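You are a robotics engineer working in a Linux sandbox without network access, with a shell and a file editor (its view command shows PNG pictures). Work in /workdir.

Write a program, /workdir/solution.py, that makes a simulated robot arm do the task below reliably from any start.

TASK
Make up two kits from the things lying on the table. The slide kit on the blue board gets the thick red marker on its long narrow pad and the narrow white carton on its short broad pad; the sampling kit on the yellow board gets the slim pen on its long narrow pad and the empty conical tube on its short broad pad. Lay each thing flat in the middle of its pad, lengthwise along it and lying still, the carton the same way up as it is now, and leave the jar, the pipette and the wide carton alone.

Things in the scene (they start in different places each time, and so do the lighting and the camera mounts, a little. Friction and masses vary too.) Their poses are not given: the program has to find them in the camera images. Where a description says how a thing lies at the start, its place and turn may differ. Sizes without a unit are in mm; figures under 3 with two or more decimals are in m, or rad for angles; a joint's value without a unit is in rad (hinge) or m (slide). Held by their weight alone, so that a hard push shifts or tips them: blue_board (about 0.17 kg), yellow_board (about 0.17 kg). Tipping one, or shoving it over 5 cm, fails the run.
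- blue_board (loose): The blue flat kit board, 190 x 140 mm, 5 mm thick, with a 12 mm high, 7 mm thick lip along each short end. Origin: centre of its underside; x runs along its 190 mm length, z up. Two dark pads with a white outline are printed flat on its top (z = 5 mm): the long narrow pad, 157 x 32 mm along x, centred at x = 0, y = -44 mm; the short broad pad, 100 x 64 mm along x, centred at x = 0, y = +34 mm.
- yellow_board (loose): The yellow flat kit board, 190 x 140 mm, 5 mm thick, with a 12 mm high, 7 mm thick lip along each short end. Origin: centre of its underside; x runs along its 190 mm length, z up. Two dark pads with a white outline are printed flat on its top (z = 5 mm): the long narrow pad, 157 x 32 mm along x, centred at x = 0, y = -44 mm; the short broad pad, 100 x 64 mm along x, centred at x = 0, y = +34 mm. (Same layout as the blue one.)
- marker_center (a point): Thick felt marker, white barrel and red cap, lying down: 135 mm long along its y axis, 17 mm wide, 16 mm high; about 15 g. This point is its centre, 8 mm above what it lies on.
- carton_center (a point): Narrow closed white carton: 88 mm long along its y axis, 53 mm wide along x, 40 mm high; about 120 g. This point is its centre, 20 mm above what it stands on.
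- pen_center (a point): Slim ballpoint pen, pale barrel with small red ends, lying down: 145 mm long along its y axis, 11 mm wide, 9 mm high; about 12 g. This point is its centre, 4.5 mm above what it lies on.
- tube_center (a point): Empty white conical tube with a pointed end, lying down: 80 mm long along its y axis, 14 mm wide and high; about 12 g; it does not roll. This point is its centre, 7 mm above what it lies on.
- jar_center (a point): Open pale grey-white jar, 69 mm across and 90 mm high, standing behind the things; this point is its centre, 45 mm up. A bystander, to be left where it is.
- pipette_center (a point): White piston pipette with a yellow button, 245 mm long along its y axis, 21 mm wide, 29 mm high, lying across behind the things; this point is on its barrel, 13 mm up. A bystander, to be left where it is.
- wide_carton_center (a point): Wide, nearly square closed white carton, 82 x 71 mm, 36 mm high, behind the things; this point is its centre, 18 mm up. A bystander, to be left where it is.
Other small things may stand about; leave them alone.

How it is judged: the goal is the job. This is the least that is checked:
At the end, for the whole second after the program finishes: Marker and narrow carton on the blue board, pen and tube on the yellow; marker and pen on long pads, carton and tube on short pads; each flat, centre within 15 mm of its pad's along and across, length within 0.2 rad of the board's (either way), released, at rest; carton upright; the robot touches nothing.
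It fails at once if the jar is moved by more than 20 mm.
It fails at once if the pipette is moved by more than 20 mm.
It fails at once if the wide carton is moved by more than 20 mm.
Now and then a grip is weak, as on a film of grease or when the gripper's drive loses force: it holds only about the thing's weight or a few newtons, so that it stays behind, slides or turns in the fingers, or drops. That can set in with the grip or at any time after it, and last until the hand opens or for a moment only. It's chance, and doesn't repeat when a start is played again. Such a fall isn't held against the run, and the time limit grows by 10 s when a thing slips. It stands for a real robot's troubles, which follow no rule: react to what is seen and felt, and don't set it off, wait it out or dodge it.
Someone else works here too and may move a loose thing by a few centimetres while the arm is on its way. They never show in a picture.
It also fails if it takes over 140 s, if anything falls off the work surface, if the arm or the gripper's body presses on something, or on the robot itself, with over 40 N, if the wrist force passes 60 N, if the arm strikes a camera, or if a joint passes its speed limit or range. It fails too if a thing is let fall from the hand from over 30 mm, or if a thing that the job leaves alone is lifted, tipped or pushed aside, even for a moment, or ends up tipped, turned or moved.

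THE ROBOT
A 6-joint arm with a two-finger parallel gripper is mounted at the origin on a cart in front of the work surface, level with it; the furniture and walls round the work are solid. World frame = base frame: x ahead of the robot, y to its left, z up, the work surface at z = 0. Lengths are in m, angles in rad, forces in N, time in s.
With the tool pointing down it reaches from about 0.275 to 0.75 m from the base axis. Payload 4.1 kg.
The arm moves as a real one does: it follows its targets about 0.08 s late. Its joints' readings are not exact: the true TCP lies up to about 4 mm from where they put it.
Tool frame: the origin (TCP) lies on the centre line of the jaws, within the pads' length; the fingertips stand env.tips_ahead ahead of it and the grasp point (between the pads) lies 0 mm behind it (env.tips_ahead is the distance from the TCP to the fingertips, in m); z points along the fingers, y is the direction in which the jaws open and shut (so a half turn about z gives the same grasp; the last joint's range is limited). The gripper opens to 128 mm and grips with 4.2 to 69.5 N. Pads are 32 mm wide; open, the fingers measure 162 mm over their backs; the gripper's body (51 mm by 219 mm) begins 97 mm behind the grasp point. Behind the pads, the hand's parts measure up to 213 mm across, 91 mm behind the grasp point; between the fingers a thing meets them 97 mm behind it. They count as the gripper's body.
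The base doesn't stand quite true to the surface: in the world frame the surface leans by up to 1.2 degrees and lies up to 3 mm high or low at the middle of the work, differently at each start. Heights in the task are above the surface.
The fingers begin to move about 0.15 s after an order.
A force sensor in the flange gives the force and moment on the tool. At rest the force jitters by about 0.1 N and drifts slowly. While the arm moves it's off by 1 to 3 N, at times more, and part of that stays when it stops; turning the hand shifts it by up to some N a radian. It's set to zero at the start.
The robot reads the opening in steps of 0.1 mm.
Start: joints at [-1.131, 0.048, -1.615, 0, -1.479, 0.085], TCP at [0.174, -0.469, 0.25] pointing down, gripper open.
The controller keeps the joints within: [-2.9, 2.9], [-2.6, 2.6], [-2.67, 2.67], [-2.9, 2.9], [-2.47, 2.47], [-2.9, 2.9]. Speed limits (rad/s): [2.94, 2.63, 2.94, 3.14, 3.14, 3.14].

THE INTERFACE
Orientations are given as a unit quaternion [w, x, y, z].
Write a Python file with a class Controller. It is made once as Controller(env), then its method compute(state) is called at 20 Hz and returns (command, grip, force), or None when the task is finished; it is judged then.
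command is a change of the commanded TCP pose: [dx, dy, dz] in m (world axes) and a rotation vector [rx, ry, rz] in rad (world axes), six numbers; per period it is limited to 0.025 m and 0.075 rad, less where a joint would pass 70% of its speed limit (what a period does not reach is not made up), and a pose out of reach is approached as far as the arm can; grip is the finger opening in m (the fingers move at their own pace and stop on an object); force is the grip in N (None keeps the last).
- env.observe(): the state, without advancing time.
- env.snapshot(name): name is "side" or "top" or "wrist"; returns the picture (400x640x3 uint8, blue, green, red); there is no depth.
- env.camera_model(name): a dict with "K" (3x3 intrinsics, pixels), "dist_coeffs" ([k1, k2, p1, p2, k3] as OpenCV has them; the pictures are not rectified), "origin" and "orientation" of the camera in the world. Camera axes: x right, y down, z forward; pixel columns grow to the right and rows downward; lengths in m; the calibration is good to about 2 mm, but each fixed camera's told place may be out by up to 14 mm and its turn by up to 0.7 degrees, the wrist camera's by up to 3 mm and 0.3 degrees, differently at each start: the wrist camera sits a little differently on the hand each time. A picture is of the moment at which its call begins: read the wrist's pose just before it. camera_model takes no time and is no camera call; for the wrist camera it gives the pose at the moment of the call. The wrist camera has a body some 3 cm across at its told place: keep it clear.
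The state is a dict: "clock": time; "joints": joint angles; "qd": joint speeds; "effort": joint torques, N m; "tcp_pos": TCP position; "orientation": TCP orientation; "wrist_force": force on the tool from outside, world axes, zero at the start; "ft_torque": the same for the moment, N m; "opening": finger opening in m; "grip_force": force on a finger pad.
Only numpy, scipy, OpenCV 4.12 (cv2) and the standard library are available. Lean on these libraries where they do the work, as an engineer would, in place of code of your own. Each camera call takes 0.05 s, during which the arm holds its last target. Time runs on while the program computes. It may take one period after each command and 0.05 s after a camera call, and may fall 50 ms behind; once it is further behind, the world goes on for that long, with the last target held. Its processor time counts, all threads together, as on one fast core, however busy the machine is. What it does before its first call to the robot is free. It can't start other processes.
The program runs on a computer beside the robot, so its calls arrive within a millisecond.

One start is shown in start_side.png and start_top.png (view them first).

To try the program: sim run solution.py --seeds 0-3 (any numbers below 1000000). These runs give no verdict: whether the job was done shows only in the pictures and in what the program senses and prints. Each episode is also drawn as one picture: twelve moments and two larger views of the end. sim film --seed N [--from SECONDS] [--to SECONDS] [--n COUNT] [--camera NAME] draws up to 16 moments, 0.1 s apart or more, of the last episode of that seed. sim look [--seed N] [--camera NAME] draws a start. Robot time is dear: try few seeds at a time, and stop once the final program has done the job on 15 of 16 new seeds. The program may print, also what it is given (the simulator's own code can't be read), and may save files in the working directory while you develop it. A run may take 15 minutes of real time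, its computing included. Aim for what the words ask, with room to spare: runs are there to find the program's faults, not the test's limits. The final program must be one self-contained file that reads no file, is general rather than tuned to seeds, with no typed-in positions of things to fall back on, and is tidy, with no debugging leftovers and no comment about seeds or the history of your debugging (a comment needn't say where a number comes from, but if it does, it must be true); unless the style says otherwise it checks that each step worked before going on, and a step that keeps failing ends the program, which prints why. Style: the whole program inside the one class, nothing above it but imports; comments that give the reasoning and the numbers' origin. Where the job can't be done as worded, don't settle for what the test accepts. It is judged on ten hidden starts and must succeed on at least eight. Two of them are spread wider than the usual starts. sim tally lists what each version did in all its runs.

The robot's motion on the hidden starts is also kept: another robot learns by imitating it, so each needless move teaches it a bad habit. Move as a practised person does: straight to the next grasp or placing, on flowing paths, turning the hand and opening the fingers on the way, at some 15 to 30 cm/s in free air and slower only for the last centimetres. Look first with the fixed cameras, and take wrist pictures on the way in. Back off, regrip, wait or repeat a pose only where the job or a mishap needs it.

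View /workdir/start_side.png

View /workdir/start_top.png

```bash
cd /workdir; ls -la; sim --help; sim run --help; sim look --help; sim film --help; nproc; python3 -c "import cv2,scipy,numpy;print(cv2.__version__,scipy.__version__,numpy.__version__)"
```

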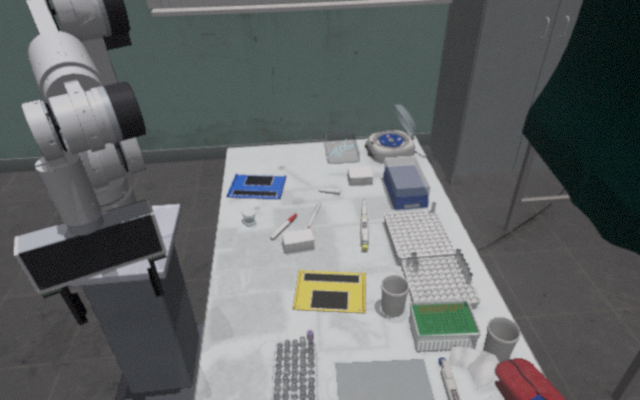

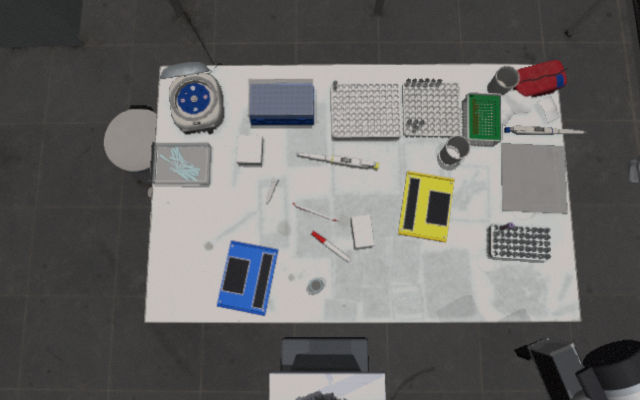

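```text
total 748
drwxr-xr-x  3 agent agent   4096 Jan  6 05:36 .
drwxr-xr-x 23 root  root    4096 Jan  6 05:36 ..
drwxr-xr-x  2 agent agent   4096 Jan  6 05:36 pics
-rw-r--r--  1 agent agent 389767 Jan  1  1970 start_side.png
-rw-r--r--  1 agent agent 359335 Jan  1  1970 start_top.png
usage: sim [-h] {run,look,film,tally} ...

positional arguments:
  {run,look,film,tally}

options:
  -h, --help            show this help message and exit
usage: sim run [-h] [--seeds SEEDS] [--film] program

positional arguments:
  program

options:
  -h, --help     show this help message and exit
  --seeds SEEDS
  --film
usage: sim look [-h] [--seed SEED] [--camera CAMERA]

options:
  -h, --help       show this help message and exit
  --seed SEED
  --camera CAMERA
usage: sim film [-h] [--seed SEED] [--from START] [--to STOP] [--n N]
                [--camera CAMERA]

options:
  -h, --help       show this help message and exit
  --seed SEED
  --from START
  --to STOP
  --n N
  --camera CAMERA
4
4.12.0 1.16.1 2.3.5
```

```bash
cd /workdir; mkdir -p d; cat > probe.py <<'E'
import numpy as np, cv2, pickle, time, os
class Controller:
    def __init__(s, env):
        s.env=env
        print([a for a in dir(env) if not a.startswith('_')], env.tips_ahead)
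        st=env.observe(); print(st)
        d={'st':st}
        for n in ('top','side','wrist'):
            m=env.camera_model(n); d[n]=(m,[env.snapshot(n) for i in range(3)]); print(n,m)
        k=len([f for f in os.listdir('/workdir/d') if f.startswith('p')])
        pickle.dump(d,open(f'/workdir/d/p{k}.pkl','wb'))
    def compute(s,state): return None
E
sim run probe.py --seeds 0; ls -la d pics; sim look --seed 1 --camera top; sim look --seed 1 --camera wrist
```

```text
seed 0: ran (1.75 s)
  peaks (forces smoothed over 0.04 s; joint_speed as a share of its limit): {'wrist_N': 0.03, 'joint_speed': 0.0}
  printed:
    ['MotionError', 'camera_model', 'observe', 'snapshot', 'tips_ahead'] 0.011
    {'clock': 0.0, 'joints': array([-1.13109822e+00,  4.81865052e-02, -1.61560609e+00,  8.56625153e-05,
           -1.47894724e+00,  8.48946564e-02]), 'qd': array([ 0.00106038, -0.00065894, -0.00231132, -0.00096909, -0.00159369,
           -0.00021252]), 'effort': array([-1.77100722e-01, -3.65609139e+01,  3.03301840e+01, -1.48416876e+00,
            5.13889472e-02,  2.26180482e-02]), 'tcp_pos': array([ 0.1734938 , -0.46839046,  0.24897043]), 'orientation': array([-3.23495097e-04,  8.20791754e-01, -5.71227246e-01, -4.75583187e-04]), 'wrist_force': array([0., 0., 0.]), 'ft_torque': array([-3.28223160e-05, -4.61820472e-04,  2.79360006e-04]), 'grip_force': 0.0, 'opening': 0.128466}
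    top {'K': array([[472.44401305,   0.        , 312.83420564],
           [  0.        , 472.44401305, 197.99212349],
           [  0.        ,   0.        ,   1.        ]]), 'dist_coeffs': array([-0.03555438,  0.        ,  0.        ,  0.        ,  0.        ]), 'origin': array([0.41257878, 0.02245314, 1.36257575]), 'orientation': array([ 0.05915993, -0.70353546,  0.70623649, -0.05261147])}
    side {'K': array([[462.990485  ,   0.        , 321.70442059],
           [  0.        , 462.990485  , 197.25561346],
           [  0.        ,   0.        ,   1.        ]]), 'dist_coeffs': array([0.04630915, 0.        , 0.        , 0.        , 0.        ]), 'origin': array([ 0.50935295, -1.13674603,  0.93053129]), 'orientation': array([-0.44566439,  0.89393446, -0.04680625,  0.00857878])}
    wrist {'K': array([[426.33814367,   0.        , 314.11222252],
           [  0.        , 426.33814367, 196.12311297],
           [  0.        ,   0.        ,   1.        ]]), 'dist_coeffs': array([-0.0239914,  0.       ,  0.       ,  0.       ,  0.       ]), 'origin': array([ 0.18839098, -0.55148359,  0.42950213]), 'orientation': array([-0.02400255, -0.17474111,  0.97537236,  0.13243179])}
1 run
d:
total 6764
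drwxr-xr-x 2 agent agent    4096 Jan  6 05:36 .
drwxr-xr-x 4 agent agent    4096 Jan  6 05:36 ..
-rw-r--r-- 1 agent agent 6914166 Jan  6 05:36 p0.pkl

pics:
total 8
drwxr-xr-x 2 agent agent 4096 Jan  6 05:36 .
drwxr-xr-x 4 agent agent 4096 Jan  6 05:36 ..
picture: /workdir/pics/look_1.png
picture: /workdir/pics/look_2.png
```

```bash
cd /workdir; sim run probe.py --seeds 1-11 | grep -E "seed|top|wrist \{|origin" | head -40; cat > v.py <<'E'
import pickle,cv2,numpy as np
ims=[]
for k in range(12):
    d=pickle.load(open(f'd/p{k}.pkl','rb'))
    ims.append(d['top'][1][0][50:340,130:600])
cv2.imwrite('a.png',np.vstack([np.hstack(ims[i*3:i*3+3]) for i in range(4)]))
d=pickle.load(open(f'd/p0.pkl','rb'))
a=d['top'][1]
print((a[0].astype(float)-a[1]).std())
cv2.imwrite('b.png',cv2.resize(a[0][120:330,190:490],None,fx=5,fy=5,interpolation=cv2.INTER_CUBIC))
E
python3 v.py
```

View /workdir/a.png

View /workdir/b.png

View /workdir/pics/look_2.png

```text
seed 1: ran (1.75 s)
    top {'K': array([[472.44401305,   0.        , 312.83420564],
           [  0.        ,   0.        ,   1.        ]]), 'dist_coeffs': array([-0.03555438,  0.        ,  0.        ,  0.        ,  0.        ]), 'origin': array([0.42434957, 0.0314281 , 1.35193258]), 'orientation': array([ 0.04127055, -0.69918818,  0.71249333, -0.04225973])}
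           [  0.        ,   0.        ,   1.        ]]), 'dist_coeffs': array([0.04630915, 0.        , 0.        , 0.        , 0.        ]), 'origin': array([ 0.54284327, -1.1210967 ,  0.96708703]), 'orientation': array([-0.4250348 ,  0.904282  , -0.0401257 ,  0.00306882])}
    wrist {'K': array([[426.33814367,   0.        , 314.11222252],
           [  0.        ,   0.        ,   1.        ]]), 'dist_coeffs': array([-0.0239914,  0.       ,  0.       ,  0.       ,  0.       ]), 'origin': array([ 0.18852444, -0.55177641,  0.42989573]), 'orientation': array([-0.02391422, -0.17474747,  0.97542005,  0.13208769])}
seed 2: ran (1.75 s)
    top {'K': array([[472.44401305,   0.        , 312.83420564],
           [  0.        ,   0.        ,   1.        ]]), 'dist_coeffs': array([-0.03555438,  0.        ,  0.        ,  0.        ,  0.        ]), 'origin': array([ 3.90397972e-01, -6.32724803e-04,  1.38520075e+00]), 'orientation': array([ 0.0644615 , -0.69331531,  0.71602543, -0.04966076])}
           [  0.        ,   0.        ,   1.        ]]), 'dist_coeffs': array([0.04630915, 0.        , 0.        , 0.        , 0.        ]), 'origin': array([ 0.5307741 , -1.13550191,  0.94449439]), 'orientation': array([-0.45060946,  0.89174186, -0.03871714,  0.01576551])}
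    wrist {'K': array([[426.33814367,   0.        , 314.11222252],
           [  0.        ,   0.        ,   1.        ]]), 'dist_coeffs': array([-0.0239914,  0.       ,  0.       ,  0.       ,  0.       ]), 'origin': array([ 0.18852082, -0.55173135,  0.43011224]), 'orientation': array([-0.02386058, -0.17476151,  0.97544327,  0.13190721])}
seed 3: ran (1.75 s)
    top {'K': array([[472.44401305,   0.        , 312.83420564],
           [  0.        ,   0.        ,   1.        ]]), 'dist_coeffs': array([-0.03555438,  0.        ,  0.        ,  0.        ,  0.        ]), 'origin': array([0.38226148, 0.01074415, 1.37335249]), 'orientation': array([ 0.05884236, -0.70037679,  0.70918816, -0.05533608])}
           [  0.        ,   0.        ,   1.        ]]), 'dist_coeffs': array([0.04630915, 0.        , 0.        , 0.        , 0.        ]), 'origin': array([ 0.48953639, -1.1266552 ,  0.9483152 ]), 'orientation': array([-0.43530088,  0.89920868, -0.02457933,  0.03650689])}
    wrist {'K': array([[426.33814367,   0.        , 314.11222252],
           [  0.        ,   0.        ,   1.        ]]), 'dist_coeffs': array([-0.0239914,  0.       ,  0.       ,  0.       ,  0.       ]), 'origin': array([ 0.18851814, -0.55173437,  0.43011519]), 'orientation': array([-0.02385775, -0.17476377,  0.97544318,  0.13190541])}
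seed 4: ran (1.75 s)
    top {'K': array([[472.44401305,   0.        , 312.83420564],
           [  0.        ,   0.        ,   1.        ]]), 'dist_coeffs': array([-0.03555438,  0.        ,  0.        ,  0.        ,  0.        ]), 'origin': array([0.42160852, 0.03173723, 1.34718814]), 'orientation': array([ 0.04928991, -0.69185789,  0.71817074, -0.05598174])}
           [  0.        ,   0.        ,   1.        ]]), 'dist_coeffs': array([0.04630915, 0.        , 0.        , 0.        , 0.        ]), 'origin': array([ 0.52689045, -1.12021659,  0.9735818 ]), 'orientation': array([-0.43327386,  0.90055663, -0.03187352,  0.01598744])}
    wrist {'K': array([[426.33814367,   0.        , 314.11222252],
           [  0.        ,   0.        ,   1.        ]]), 'dist_coeffs': array([-0.0239914,  0.       ,  0.       ,  0.       ,  0.       ]), 'origin': array([ 0.18852596, -0.55177563,  0.42989445]), 'orientation': array([-0.02391352, -0.17474823,  0.97541995,  0.13208757])}
seed 5: ran (1.75 s)
    top {'K': array([[472.44401305,   0.        , 312.83420564],
           [  0.        ,   0.        ,   1.        ]]), 'dist_coeffs': array([-0.03555438,  0.        ,  0.        ,  0.        ,  0.        ]), 'origin': array([0.38326193, 0.00211785, 1.3734711 ]), 'orientation': array([ 0.06405548, -0.69524215,  0.7138664 , -0.0541296 ])}
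           [  0.        ,   0.        ,   1.        ]]), 'dist_coeffs': array([0.04630915, 0.        , 0.        , 0.        , 0.        ]), 'origin': array([ 0.533739  , -1.14936785,  0.93431187]), 'orientation': array([-0.45163999,  0.89163812, -0.03101132,  0.00640975])}
    wrist {'K': array([[426.33814367,   0.        , 314.11222252],
           [  0.        ,   0.        ,   1.        ]]), 'dist_coeffs': array([-0.0239914,  0.       ,  0.       ,  0.       ,  0.       ]), 'origin': array([ 0.18841744, -0.55152042,  0.42927503]), 'orientation': array([-0.02405161, -0.17473545,  0.97534704,  0.13261668])}
seed 6: ran (1.75 s)
    top {'K': array([[472.44401305,   0.        , 312.83420564],
           [  0.        ,   0.        ,   1.        ]]), 'dist_coeffs': array([-0.03555438,  0.        ,  0.        ,  0.        ,  0.        ]), 'origin': array([0.40672132, 0.00418976, 1.38631303]), 'orientation': array([-0.05041297,  0.714749  , -0.69587511,  0.04847915])}
           [  0.        ,   0.        ,   1.        ]]), 'dist_coeffs': array([0.04630915, 0.        , 0.        , 0.        , 0.        ]), 'origin': array([ 0.52245023, -1.12724742,  0.97087032]), 'orientation': array([-0.4388877 ,  0.89761893, -0.03743404,  0.01601692])}
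    wrist {'K': array([[426.33814367,   0.        , 314.11222252],
           [  0.        ,   0.        ,   1.        ]]), 'dist_coeffs': array([-0.0239914,  0.       ,  0.       ,  0.       ,  0.       ]), 'origin': array([ 0.18838907, -0.55148577,  0.42949963]), 'orientation': array([-0.02400561, -0.1747366 ,  0.97537317,  0.13243123])}
seed 7: ran (1.75 s)
    top {'K': array([[472.44401305,   0.        , 312.83420564],
           [  0.        ,   0.        ,   1.        ]]), 'dist_coeffs': array([-0.03555438,  0.        ,  0.        ,  0.        ,  0.        ]), 'origin': array([0.38866685, 0.0127623 , 1.3471735 ]), 'orientation': array([ 0.05254068, -0.70078072,  0.70894796, -0.05948649])}
           [  0.        ,   0.        ,   1.        ]]), 'dist_coeffs': array([0.04630915, 0.        , 0.        , 0.        , 0.        ]), 'origin': array([ 0.50014718, -1.15599238,  0.92126938]), 'orientation': array([-0.45346343,  0.89069341, -0.02090508,  0.02447728])}
1.9136084059561302
```

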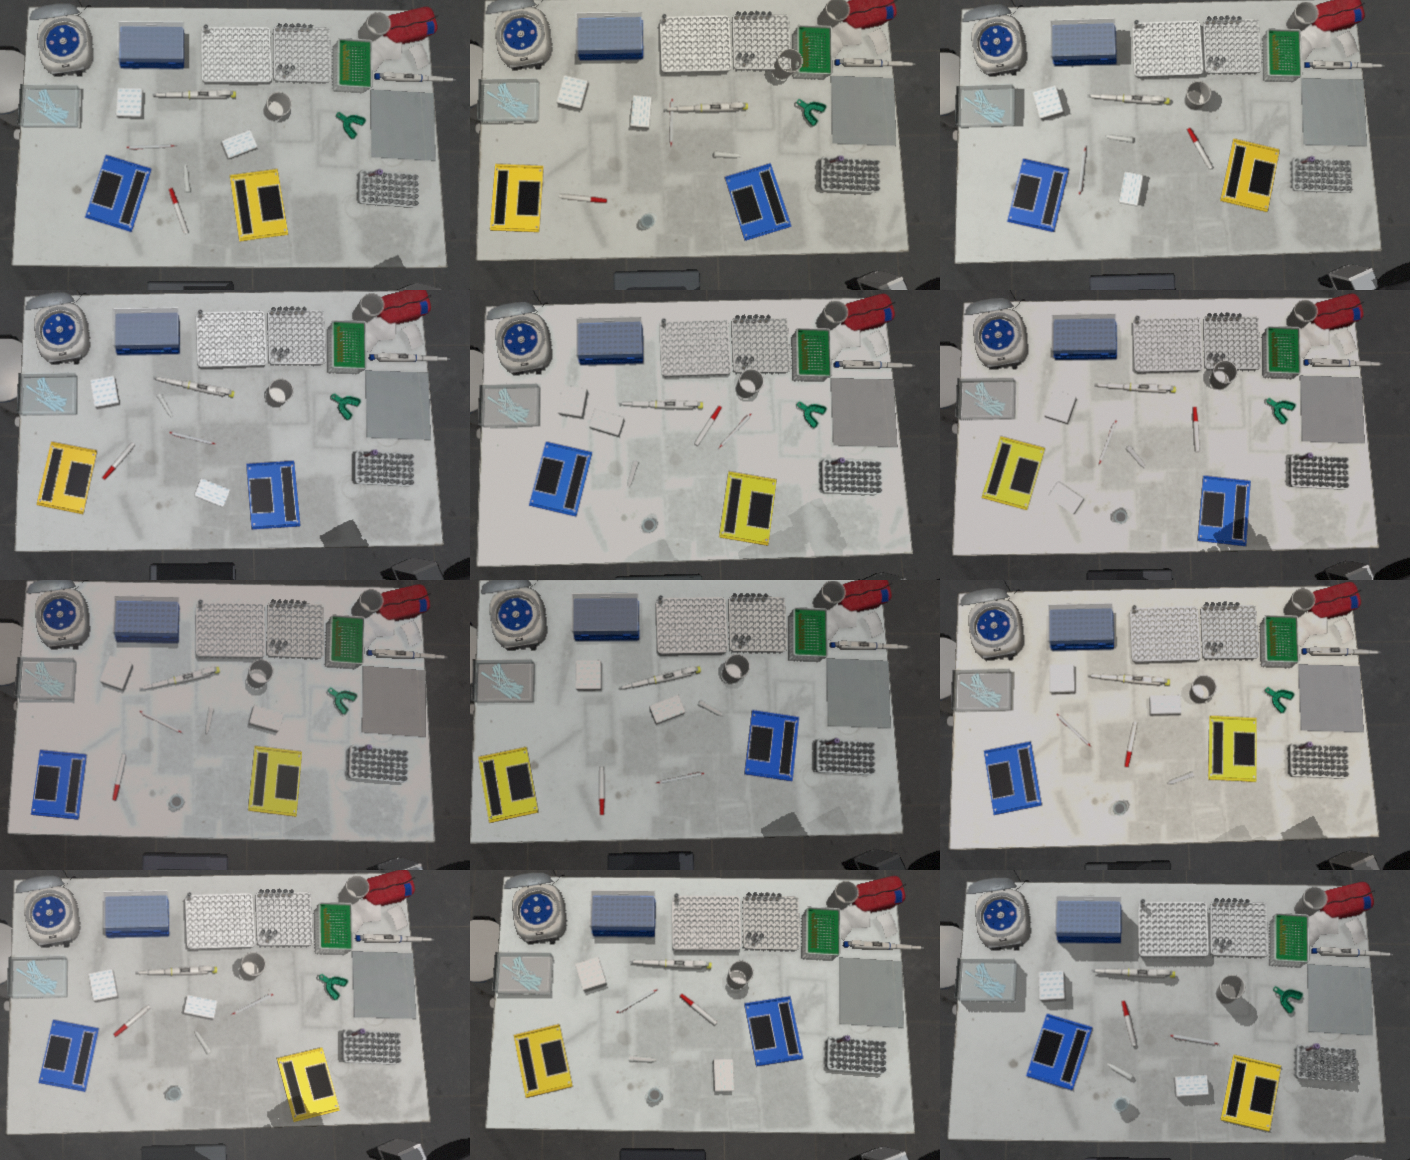

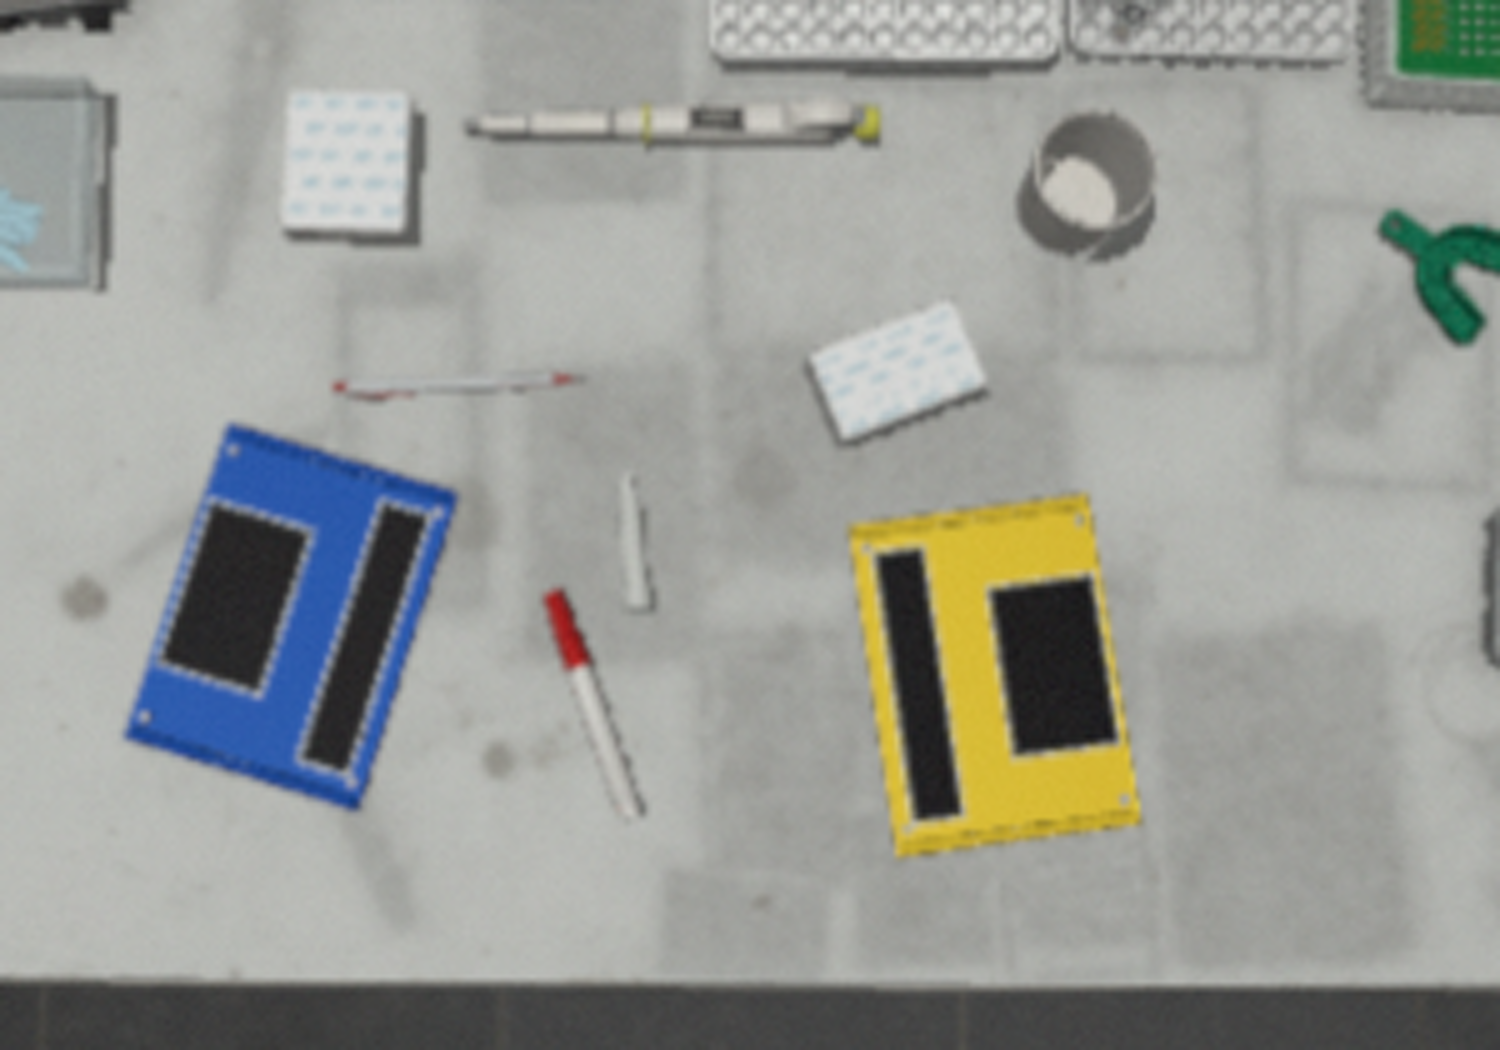

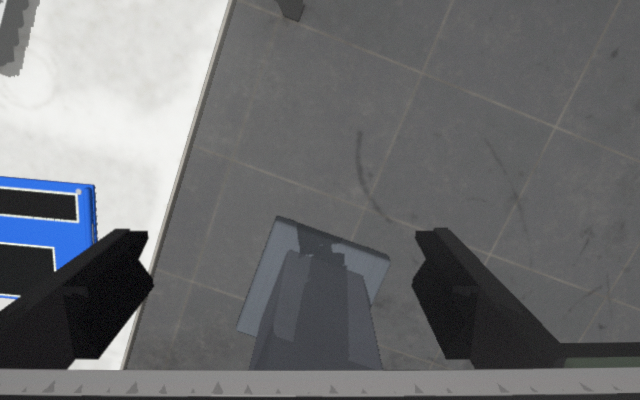

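```bash
cd /workdir; cat > u.py <<'E'
import pickle,cv2,numpy as np
from scipy.spatial.transform import Rotation as Rot
def R(q): return Rot.from_quat(q,scalar_first=True).as_matrix()
def proj(m,P):
    p=(P-m['origin'])@R(m['orientation']); x=p[...,:2]/p[...,2:]
    x=x*(1+m['dist_coeffs'][0]*(x**2).sum(-1,keepdims=True))
    return x*m['K'][0,0]+m['K'][:2,2]
def rect(m,im,z=0,res=.0015,x=(.2,.8),y=(-.55,.55)):
    X,Y=np.meshgrid(np.arange(x[1],x[0],-res),np.arange(y[1],y[0],-res),indexing='ij')
    uv=proj(m,np.dstack([X,Y,X*0+z])).astype(np.float32)
    return cv2.remap(im,uv,None,cv2.INTER_CUBIC)
def load(k): return pickle.load(open(f'/workdir/d/p{k}.pkl','rb'))
E
cat > v.py <<'E'
from u import *
rows=[]
for k in (1,4,5,8):
    d=load(k)
    rows.append(np.hstack([rect(d[n][0],np.mean(d[n][1],0).astype(np.uint8)) for n in('top','side')]))
cv2.imwrite('a.png',np.vstack(rows))
st=d['st'];m=d['wrist'][0];Rt=R(st['orientation'])
print(Rt,Rt.T@(m['origin']-st['tcp_pos']),Rt.T@R(m['orientation']))
E
python3 v.py
```

View /workdir/a.png

```text
[[ 3.47385326e-01 -9.37722381e-01 -4.15233232e-04]
 [-9.37721768e-01 -3.47385574e-01  1.07152071e-03]
 [-1.14903498e-03  1.71426700e-05 -9.99999340e-01]] [ 0.08289053  0.0148895  -0.18062452] [[-1.70712645e-04 -9.64079072e-01 -2.65615348e-01]
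 [ 9.99999846e-01 -3.04917515e-04  4.64024302e-04]
 [-5.28346890e-04 -2.65615228e-01  9.64078976e-01]]
```

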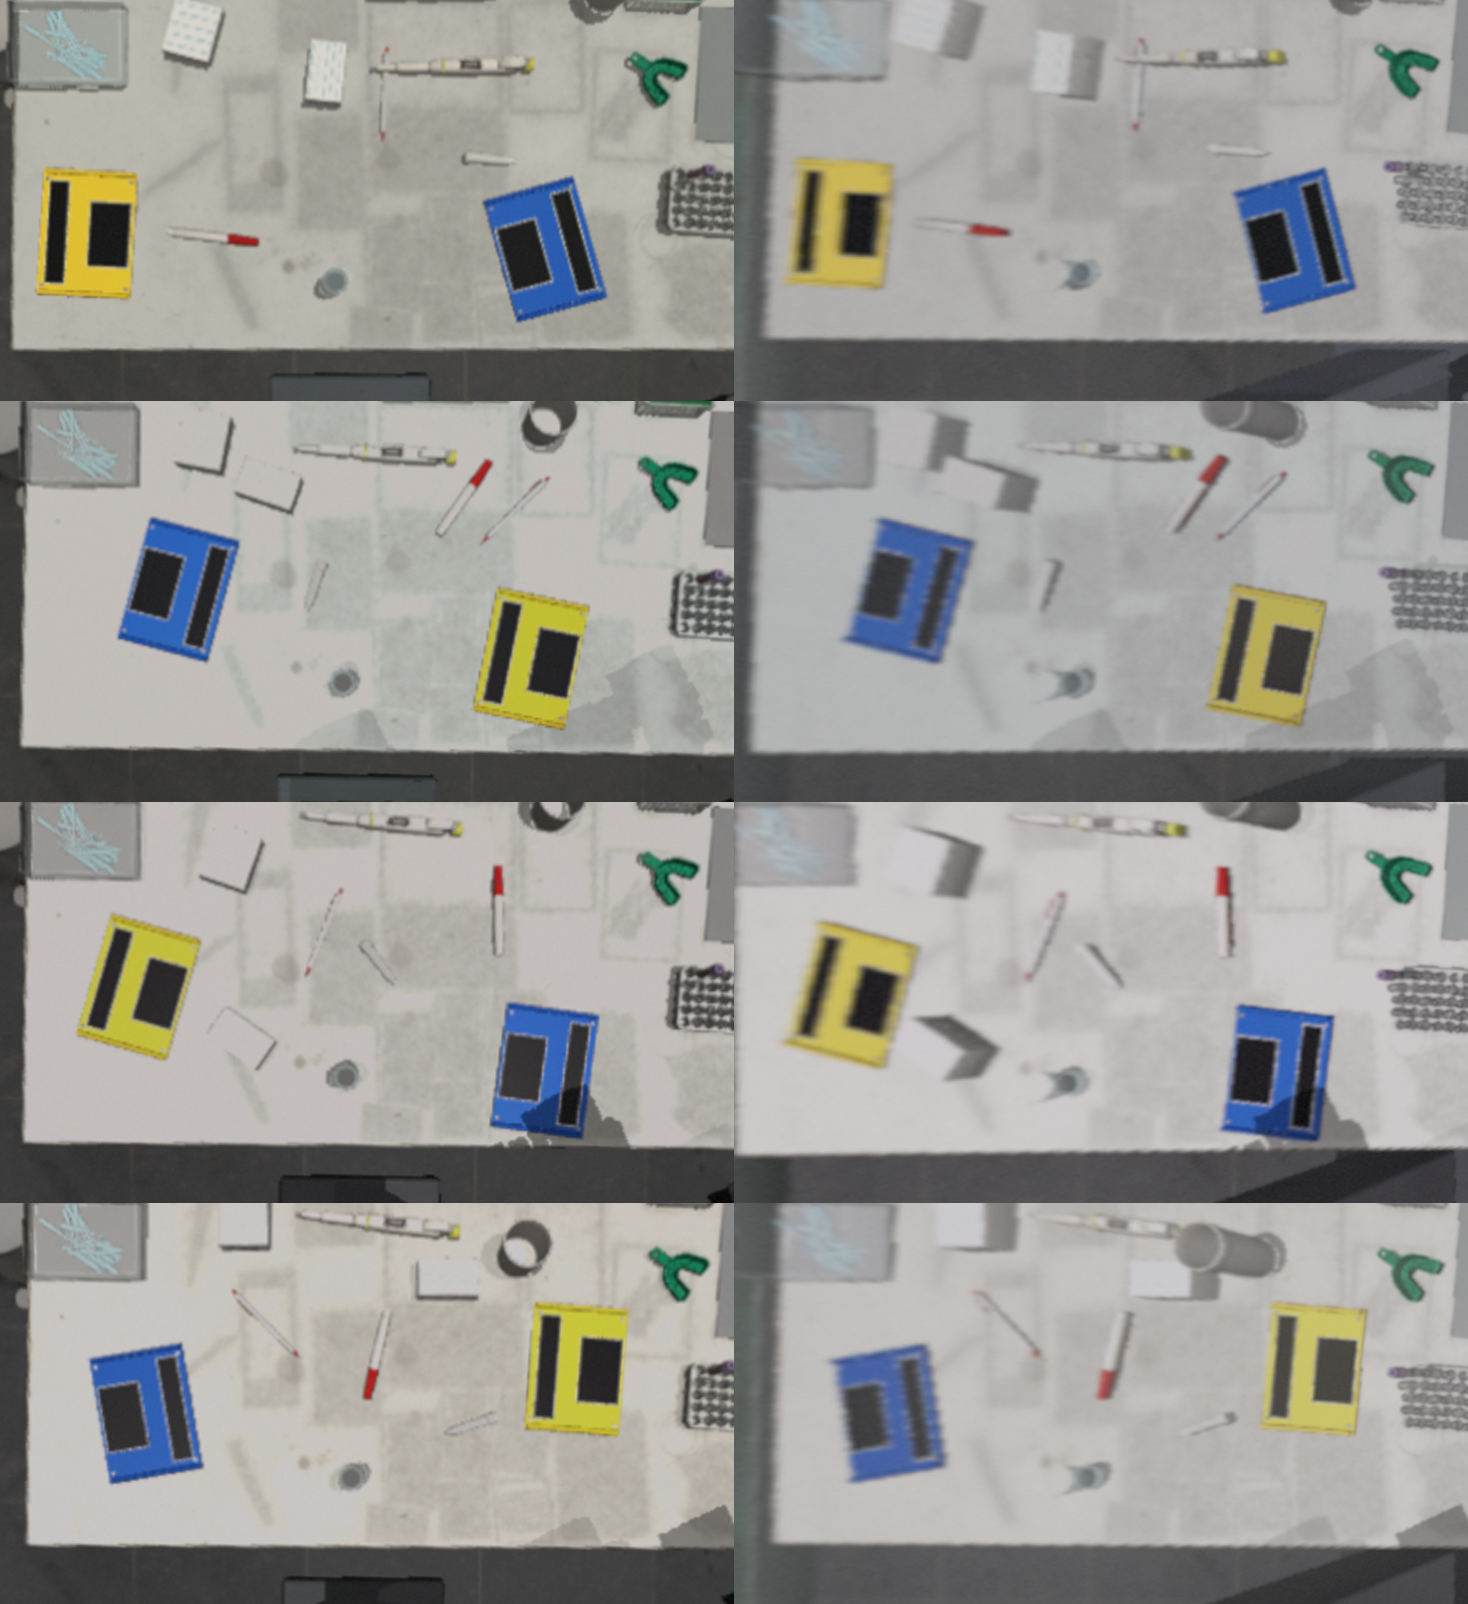

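```bash
cd /workdir; cat > probe2.py <<'E'
import numpy as np, cv2, pickle, time, os
from scipy.spatial.transform import Rotation as Rot
class Controller:
    def __init__(s, env):
        s.env=env; s.st=env.observe(); s.p=s.st['tcp_pos'].copy(); s.R=Rot.from_quat(s.st['orientation'],scalar_first=True)
        s.g=s.run(); s.d=[]; s.op=.128
    def snap(s,n='wrist'):
        m=s.env.camera_model(n); st=s.env.observe(); s.d.append((n,m,s.env.snapshot(n),st))
    def go(s,p,yaw,v=.2,snap=0):
        R1=Rot.from_euler('z',yaw)*Rot.from_euler('x',np.pi)
        n=int(max(np.linalg.norm(p-s.p)/v/.05,(R1*s.R.inv()).magnitude()/.05))+1
        dp=(p-s.p)/n; dr=(R1*s.R.inv()).as_rotvec()/n
        for i in range(n):
            if snap and i%snap==0: s.snap()
            yield np.r_[dp,dr],s.op,20
        s.p=np.array(p,float); s.R=R1
    def wait(s,n):
        for i in range(n): yield np.zeros(6),s.op,20
    def run(s):
        s.snap('top'); s.snap('side')
        yield from s.go(np.array([.42,-.3,.2]),0)
        yield from s.go(np.array([.42,.35,.2]),0,snap=12)
        yield from s.go(np.array([.58,.3,.13]),0)
        s.op=.04
        yield from s.go(np.array([.58,-.25,.13]),0,snap=8)
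        yield from s.wait(5); s.snap(); s.snap('top'); print(s.p,s.st['tcp_pos'],s.st['joints'])
        k=len([f for f in os.listdir('/workdir/d') if f.startswith('w')])
        pickle.dump(s.d,open(f'/workdir/d/w{k}.pkl','wb'))
        if k==0:
            yield from s.go(np.array([.33,-.05,.13]),0)
            yield from s.go(np.array([.33,-.05,.03]),0)
            yield from s.wait(5)
            f0=s.st['wrist_force'][2]
            for i in range(60):
                yield from s.go(s.p-[0,0,.00074],0,v=.015)
                print(round(s.p[2],4),s.st['tcp_pos'].round(4),s.st['wrist_force'].round(2))
                if s.st['wrist_force'][2]-f0>4: break
            for i in range(6):
                yield from s.wait(1);print(round(s.p[2],4),s.st['tcp_pos'].round(4),s.st['wrist_force'].round(2))
            for i in range(8):
                yield from s.go(s.p+[0,0,.00074],0,v=.015)
                print(round(s.p[2],4),s.st['tcp_pos'].round(4),s.st['wrist_force'].round(2))
            for s.op in (0,.128):
              for i in range(16):
                yield from s.wait(1);print(s.st['opening'],s.st['grip_force'])
    def compute(s,state):
        s.st=state
        return next(s.g,None)
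E
sim run probe2.py --seeds 1; sim run probe2.py --seeds 4-5; cat > v.py <<'E'
from u import *
for k in range(3):
    d=pickle.load(open(f'd/w{k}.pkl','rb'))
    w=[x[2] for x in d if x[0]=='wrist']; print(len(w))
    w=[w[i] for i in (1,2,3,4,5,7,8,9,10,11,12)]+[d[-1][2]]
    cv2.imwrite(f'w{k}.png',np.vstack([np.hstack(w[i*3:i*3+3]) for i in range(4)]))
E
python3 v.py
```

View /workdir/w0.png

View /workdir/w2.png

```text
seed 1: ran (16.7 s)
  peaks (forces smoothed over 0.04 s; joint_speed as a share of its limit): {'wrist_N': 42.61, 'joint_speed': 0.27}
  printed:
    [ 0.58 -0.25  0.13] [ 0.57943098 -0.2505846   0.12845276] [-3.41020941e-01  4.69653630e-01 -1.36592179e+00  1.49573995e-04
     -1.30823126e+00 -3.40055493e-01]
    0.0293 [ 0.3305 -0.0496  0.0308] [ 1.82  4.53 -0.3 ]
    0.0285 [ 0.3325 -0.0497  0.0322] [1.81 5.09 0.74]
    0.0278 [ 0.3334 -0.0498  0.0323] [1.54 4.95 0.5 ]
    0.027 [ 0.3335 -0.0499  0.0316] [1.72 4.81 1.2 ]
    0.0263 [ 0.3328 -0.0499  0.0303] [2.08 3.88 0.13]
    0.0256 [ 0.3319 -0.05    0.0287] [1.73 3.7  0.85]
    0.0248 [ 0.3309 -0.05    0.027 ] [1.52 4.33 0.94]
    0.0241 [ 0.3302 -0.05    0.0256] [1.06 4.83 1.05]
    0.0233 [ 0.3298 -0.05    0.0244] [1.81 4.56 1.04]
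    0.0226 [ 0.3297 -0.05    0.0236] [1.32 4.82 0.96]
    0.0219 [ 0.3298 -0.05    0.0229] [1.44 5.07 1.2 ]
    0.0211 [ 0.33   -0.05    0.0223] [1.13 4.78 1.5 ]
    0.0204 [ 0.3301 -0.05    0.0217] [0.71 4.24 0.97]
    0.0196 [ 0.3302 -0.05    0.021 ] [1.34 4.59 0.62]
    0.0189 [ 0.3302 -0.05    0.0203] [1.82 4.95 0.67]
    0.0182 [ 0.3302 -0.05    0.0196] [2.43 4.94 0.38]
    0.0174 [ 0.3301 -0.05    0.0188] [1.57 4.81 1.13]
    0.0167 [ 0.3301 -0.05    0.018 ] [1.73 3.47 0.69]
    0.0159 [ 0.33   -0.05    0.0172] [1.2  4.33 0.87]
    0.0152 [ 0.33   -0.05    0.0166] [-3.41  7.07 32.84]
    0.0152 [ 0.33   -0.05    0.0166] [-7.16  9.97 50.21]
    0.0152 [ 0.3301 -0.05    0.0166] [-8.48  8.24 35.62]
    0.0152 [ 0.33   -0.05    0.0166] [-8.37  8.78 38.14]
    0.0152 [ 0.33   -0.05    0.0166] [-8.63  9.03 38.35]
    0.0152 [ 0.3301 -0.05    0.0166] [-8.2   9.09 38.24]
    0.0152 [ 0.3301 -0.05    0.0166] [-8.41  8.79 38.27]
    0.0159 [ 0.33   -0.05    0.0166] [-7.46  8.32 36.94]
    0.0167 [ 0.33   -0.05    0.0166] [-4.85  7.53 25.23]
    0.0174 [ 0.33   -0.05    0.0167] [-1.38  5.53  4.33]
    0.0182 [ 0.3302 -0.05    0.017 ] [1.55 4.06 0.1 ]
    0.0189 [ 0.33   -0.05    0.0174] [ 2.11  4.32 -0.18]
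    0.0196 [ 0.3295 -0.05    0.018 ] [ 1.34  4.31 -0.73]
    0.0204 [ 0.3292 -0.05    0.0186] [ 1.79  4.5  -0.01]
    0.0211 [ 0.3291 -0.05    0.0195] [ 1.98  4.2  -0.65]
    0.040015999999999996 0.0
    0.040015999999999996 0.0
    0.040015999999999996 0.0
    0.03538 0.0
    0.02684 0.0
    0.017079999999999998 0.0
    0.0071979999999999995 0.0
    0.00244 0.0
    0.0008539999999999999 0.0
    0.000488 0.0
    0.000488 0.0
    0.000488 0.0
    0.000488 0.0
    0.000488 0.0
    0.000488 0.0
    0.000488 0.0
    0.000488 0.0
    0.000488 0.0
    0.000488 0.0
    0.0050019999999999995 0.0
    0.013542 0.0
    0.023424 0.0
    0.033794 0.0
    0.044286 0.0
    0.0549 0.0
    0.06539199999999999 0.0
    0.076006 0.0
    0.08662 0.0
    0.097234 0.0
    0.107848 0.0
    0.118462 0.0
    0.124684 0.0
seed 1 drawn, picture: /workdir/pics/film_13_1.png
1 run
seed 4: ran (10.95 s)
  peaks (forces smoothed over 0.04 s; joint_speed as a share of its limit): {'wrist_N': 3.52, 'joint_speed': 0.17}
  printed:
    [ 0.58 -0.25  0.13] [ 0.57942797 -0.25058849  0.1284555 ] [-3.41018966e-01  4.69643431e-01 -1.36593169e+00  1.33748885e-04
     -1.30822792e+00 -3.40047928e-01]
seed 5: ran (10.95 s)
  peaks (forces smoothed over 0.04 s; joint_speed as a share of its limit): {'wrist_N': 3.52, 'joint_speed': 0.17}
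  printed:
    [ 0.58 -0.25  0.13] [ 0.5796224  -0.25101903  0.12897352] [-3.41839010e-01  4.69206417e-01 -1.36535184e+00  6.04114319e-04
     -1.30825636e+00 -3.40969990e-01]
seed 4 drawn, picture: /workdir/pics/film_15_4.png
seed 5 drawn, picture: /workdir/pics/film_15_5.png
2 run
14
14
14
```

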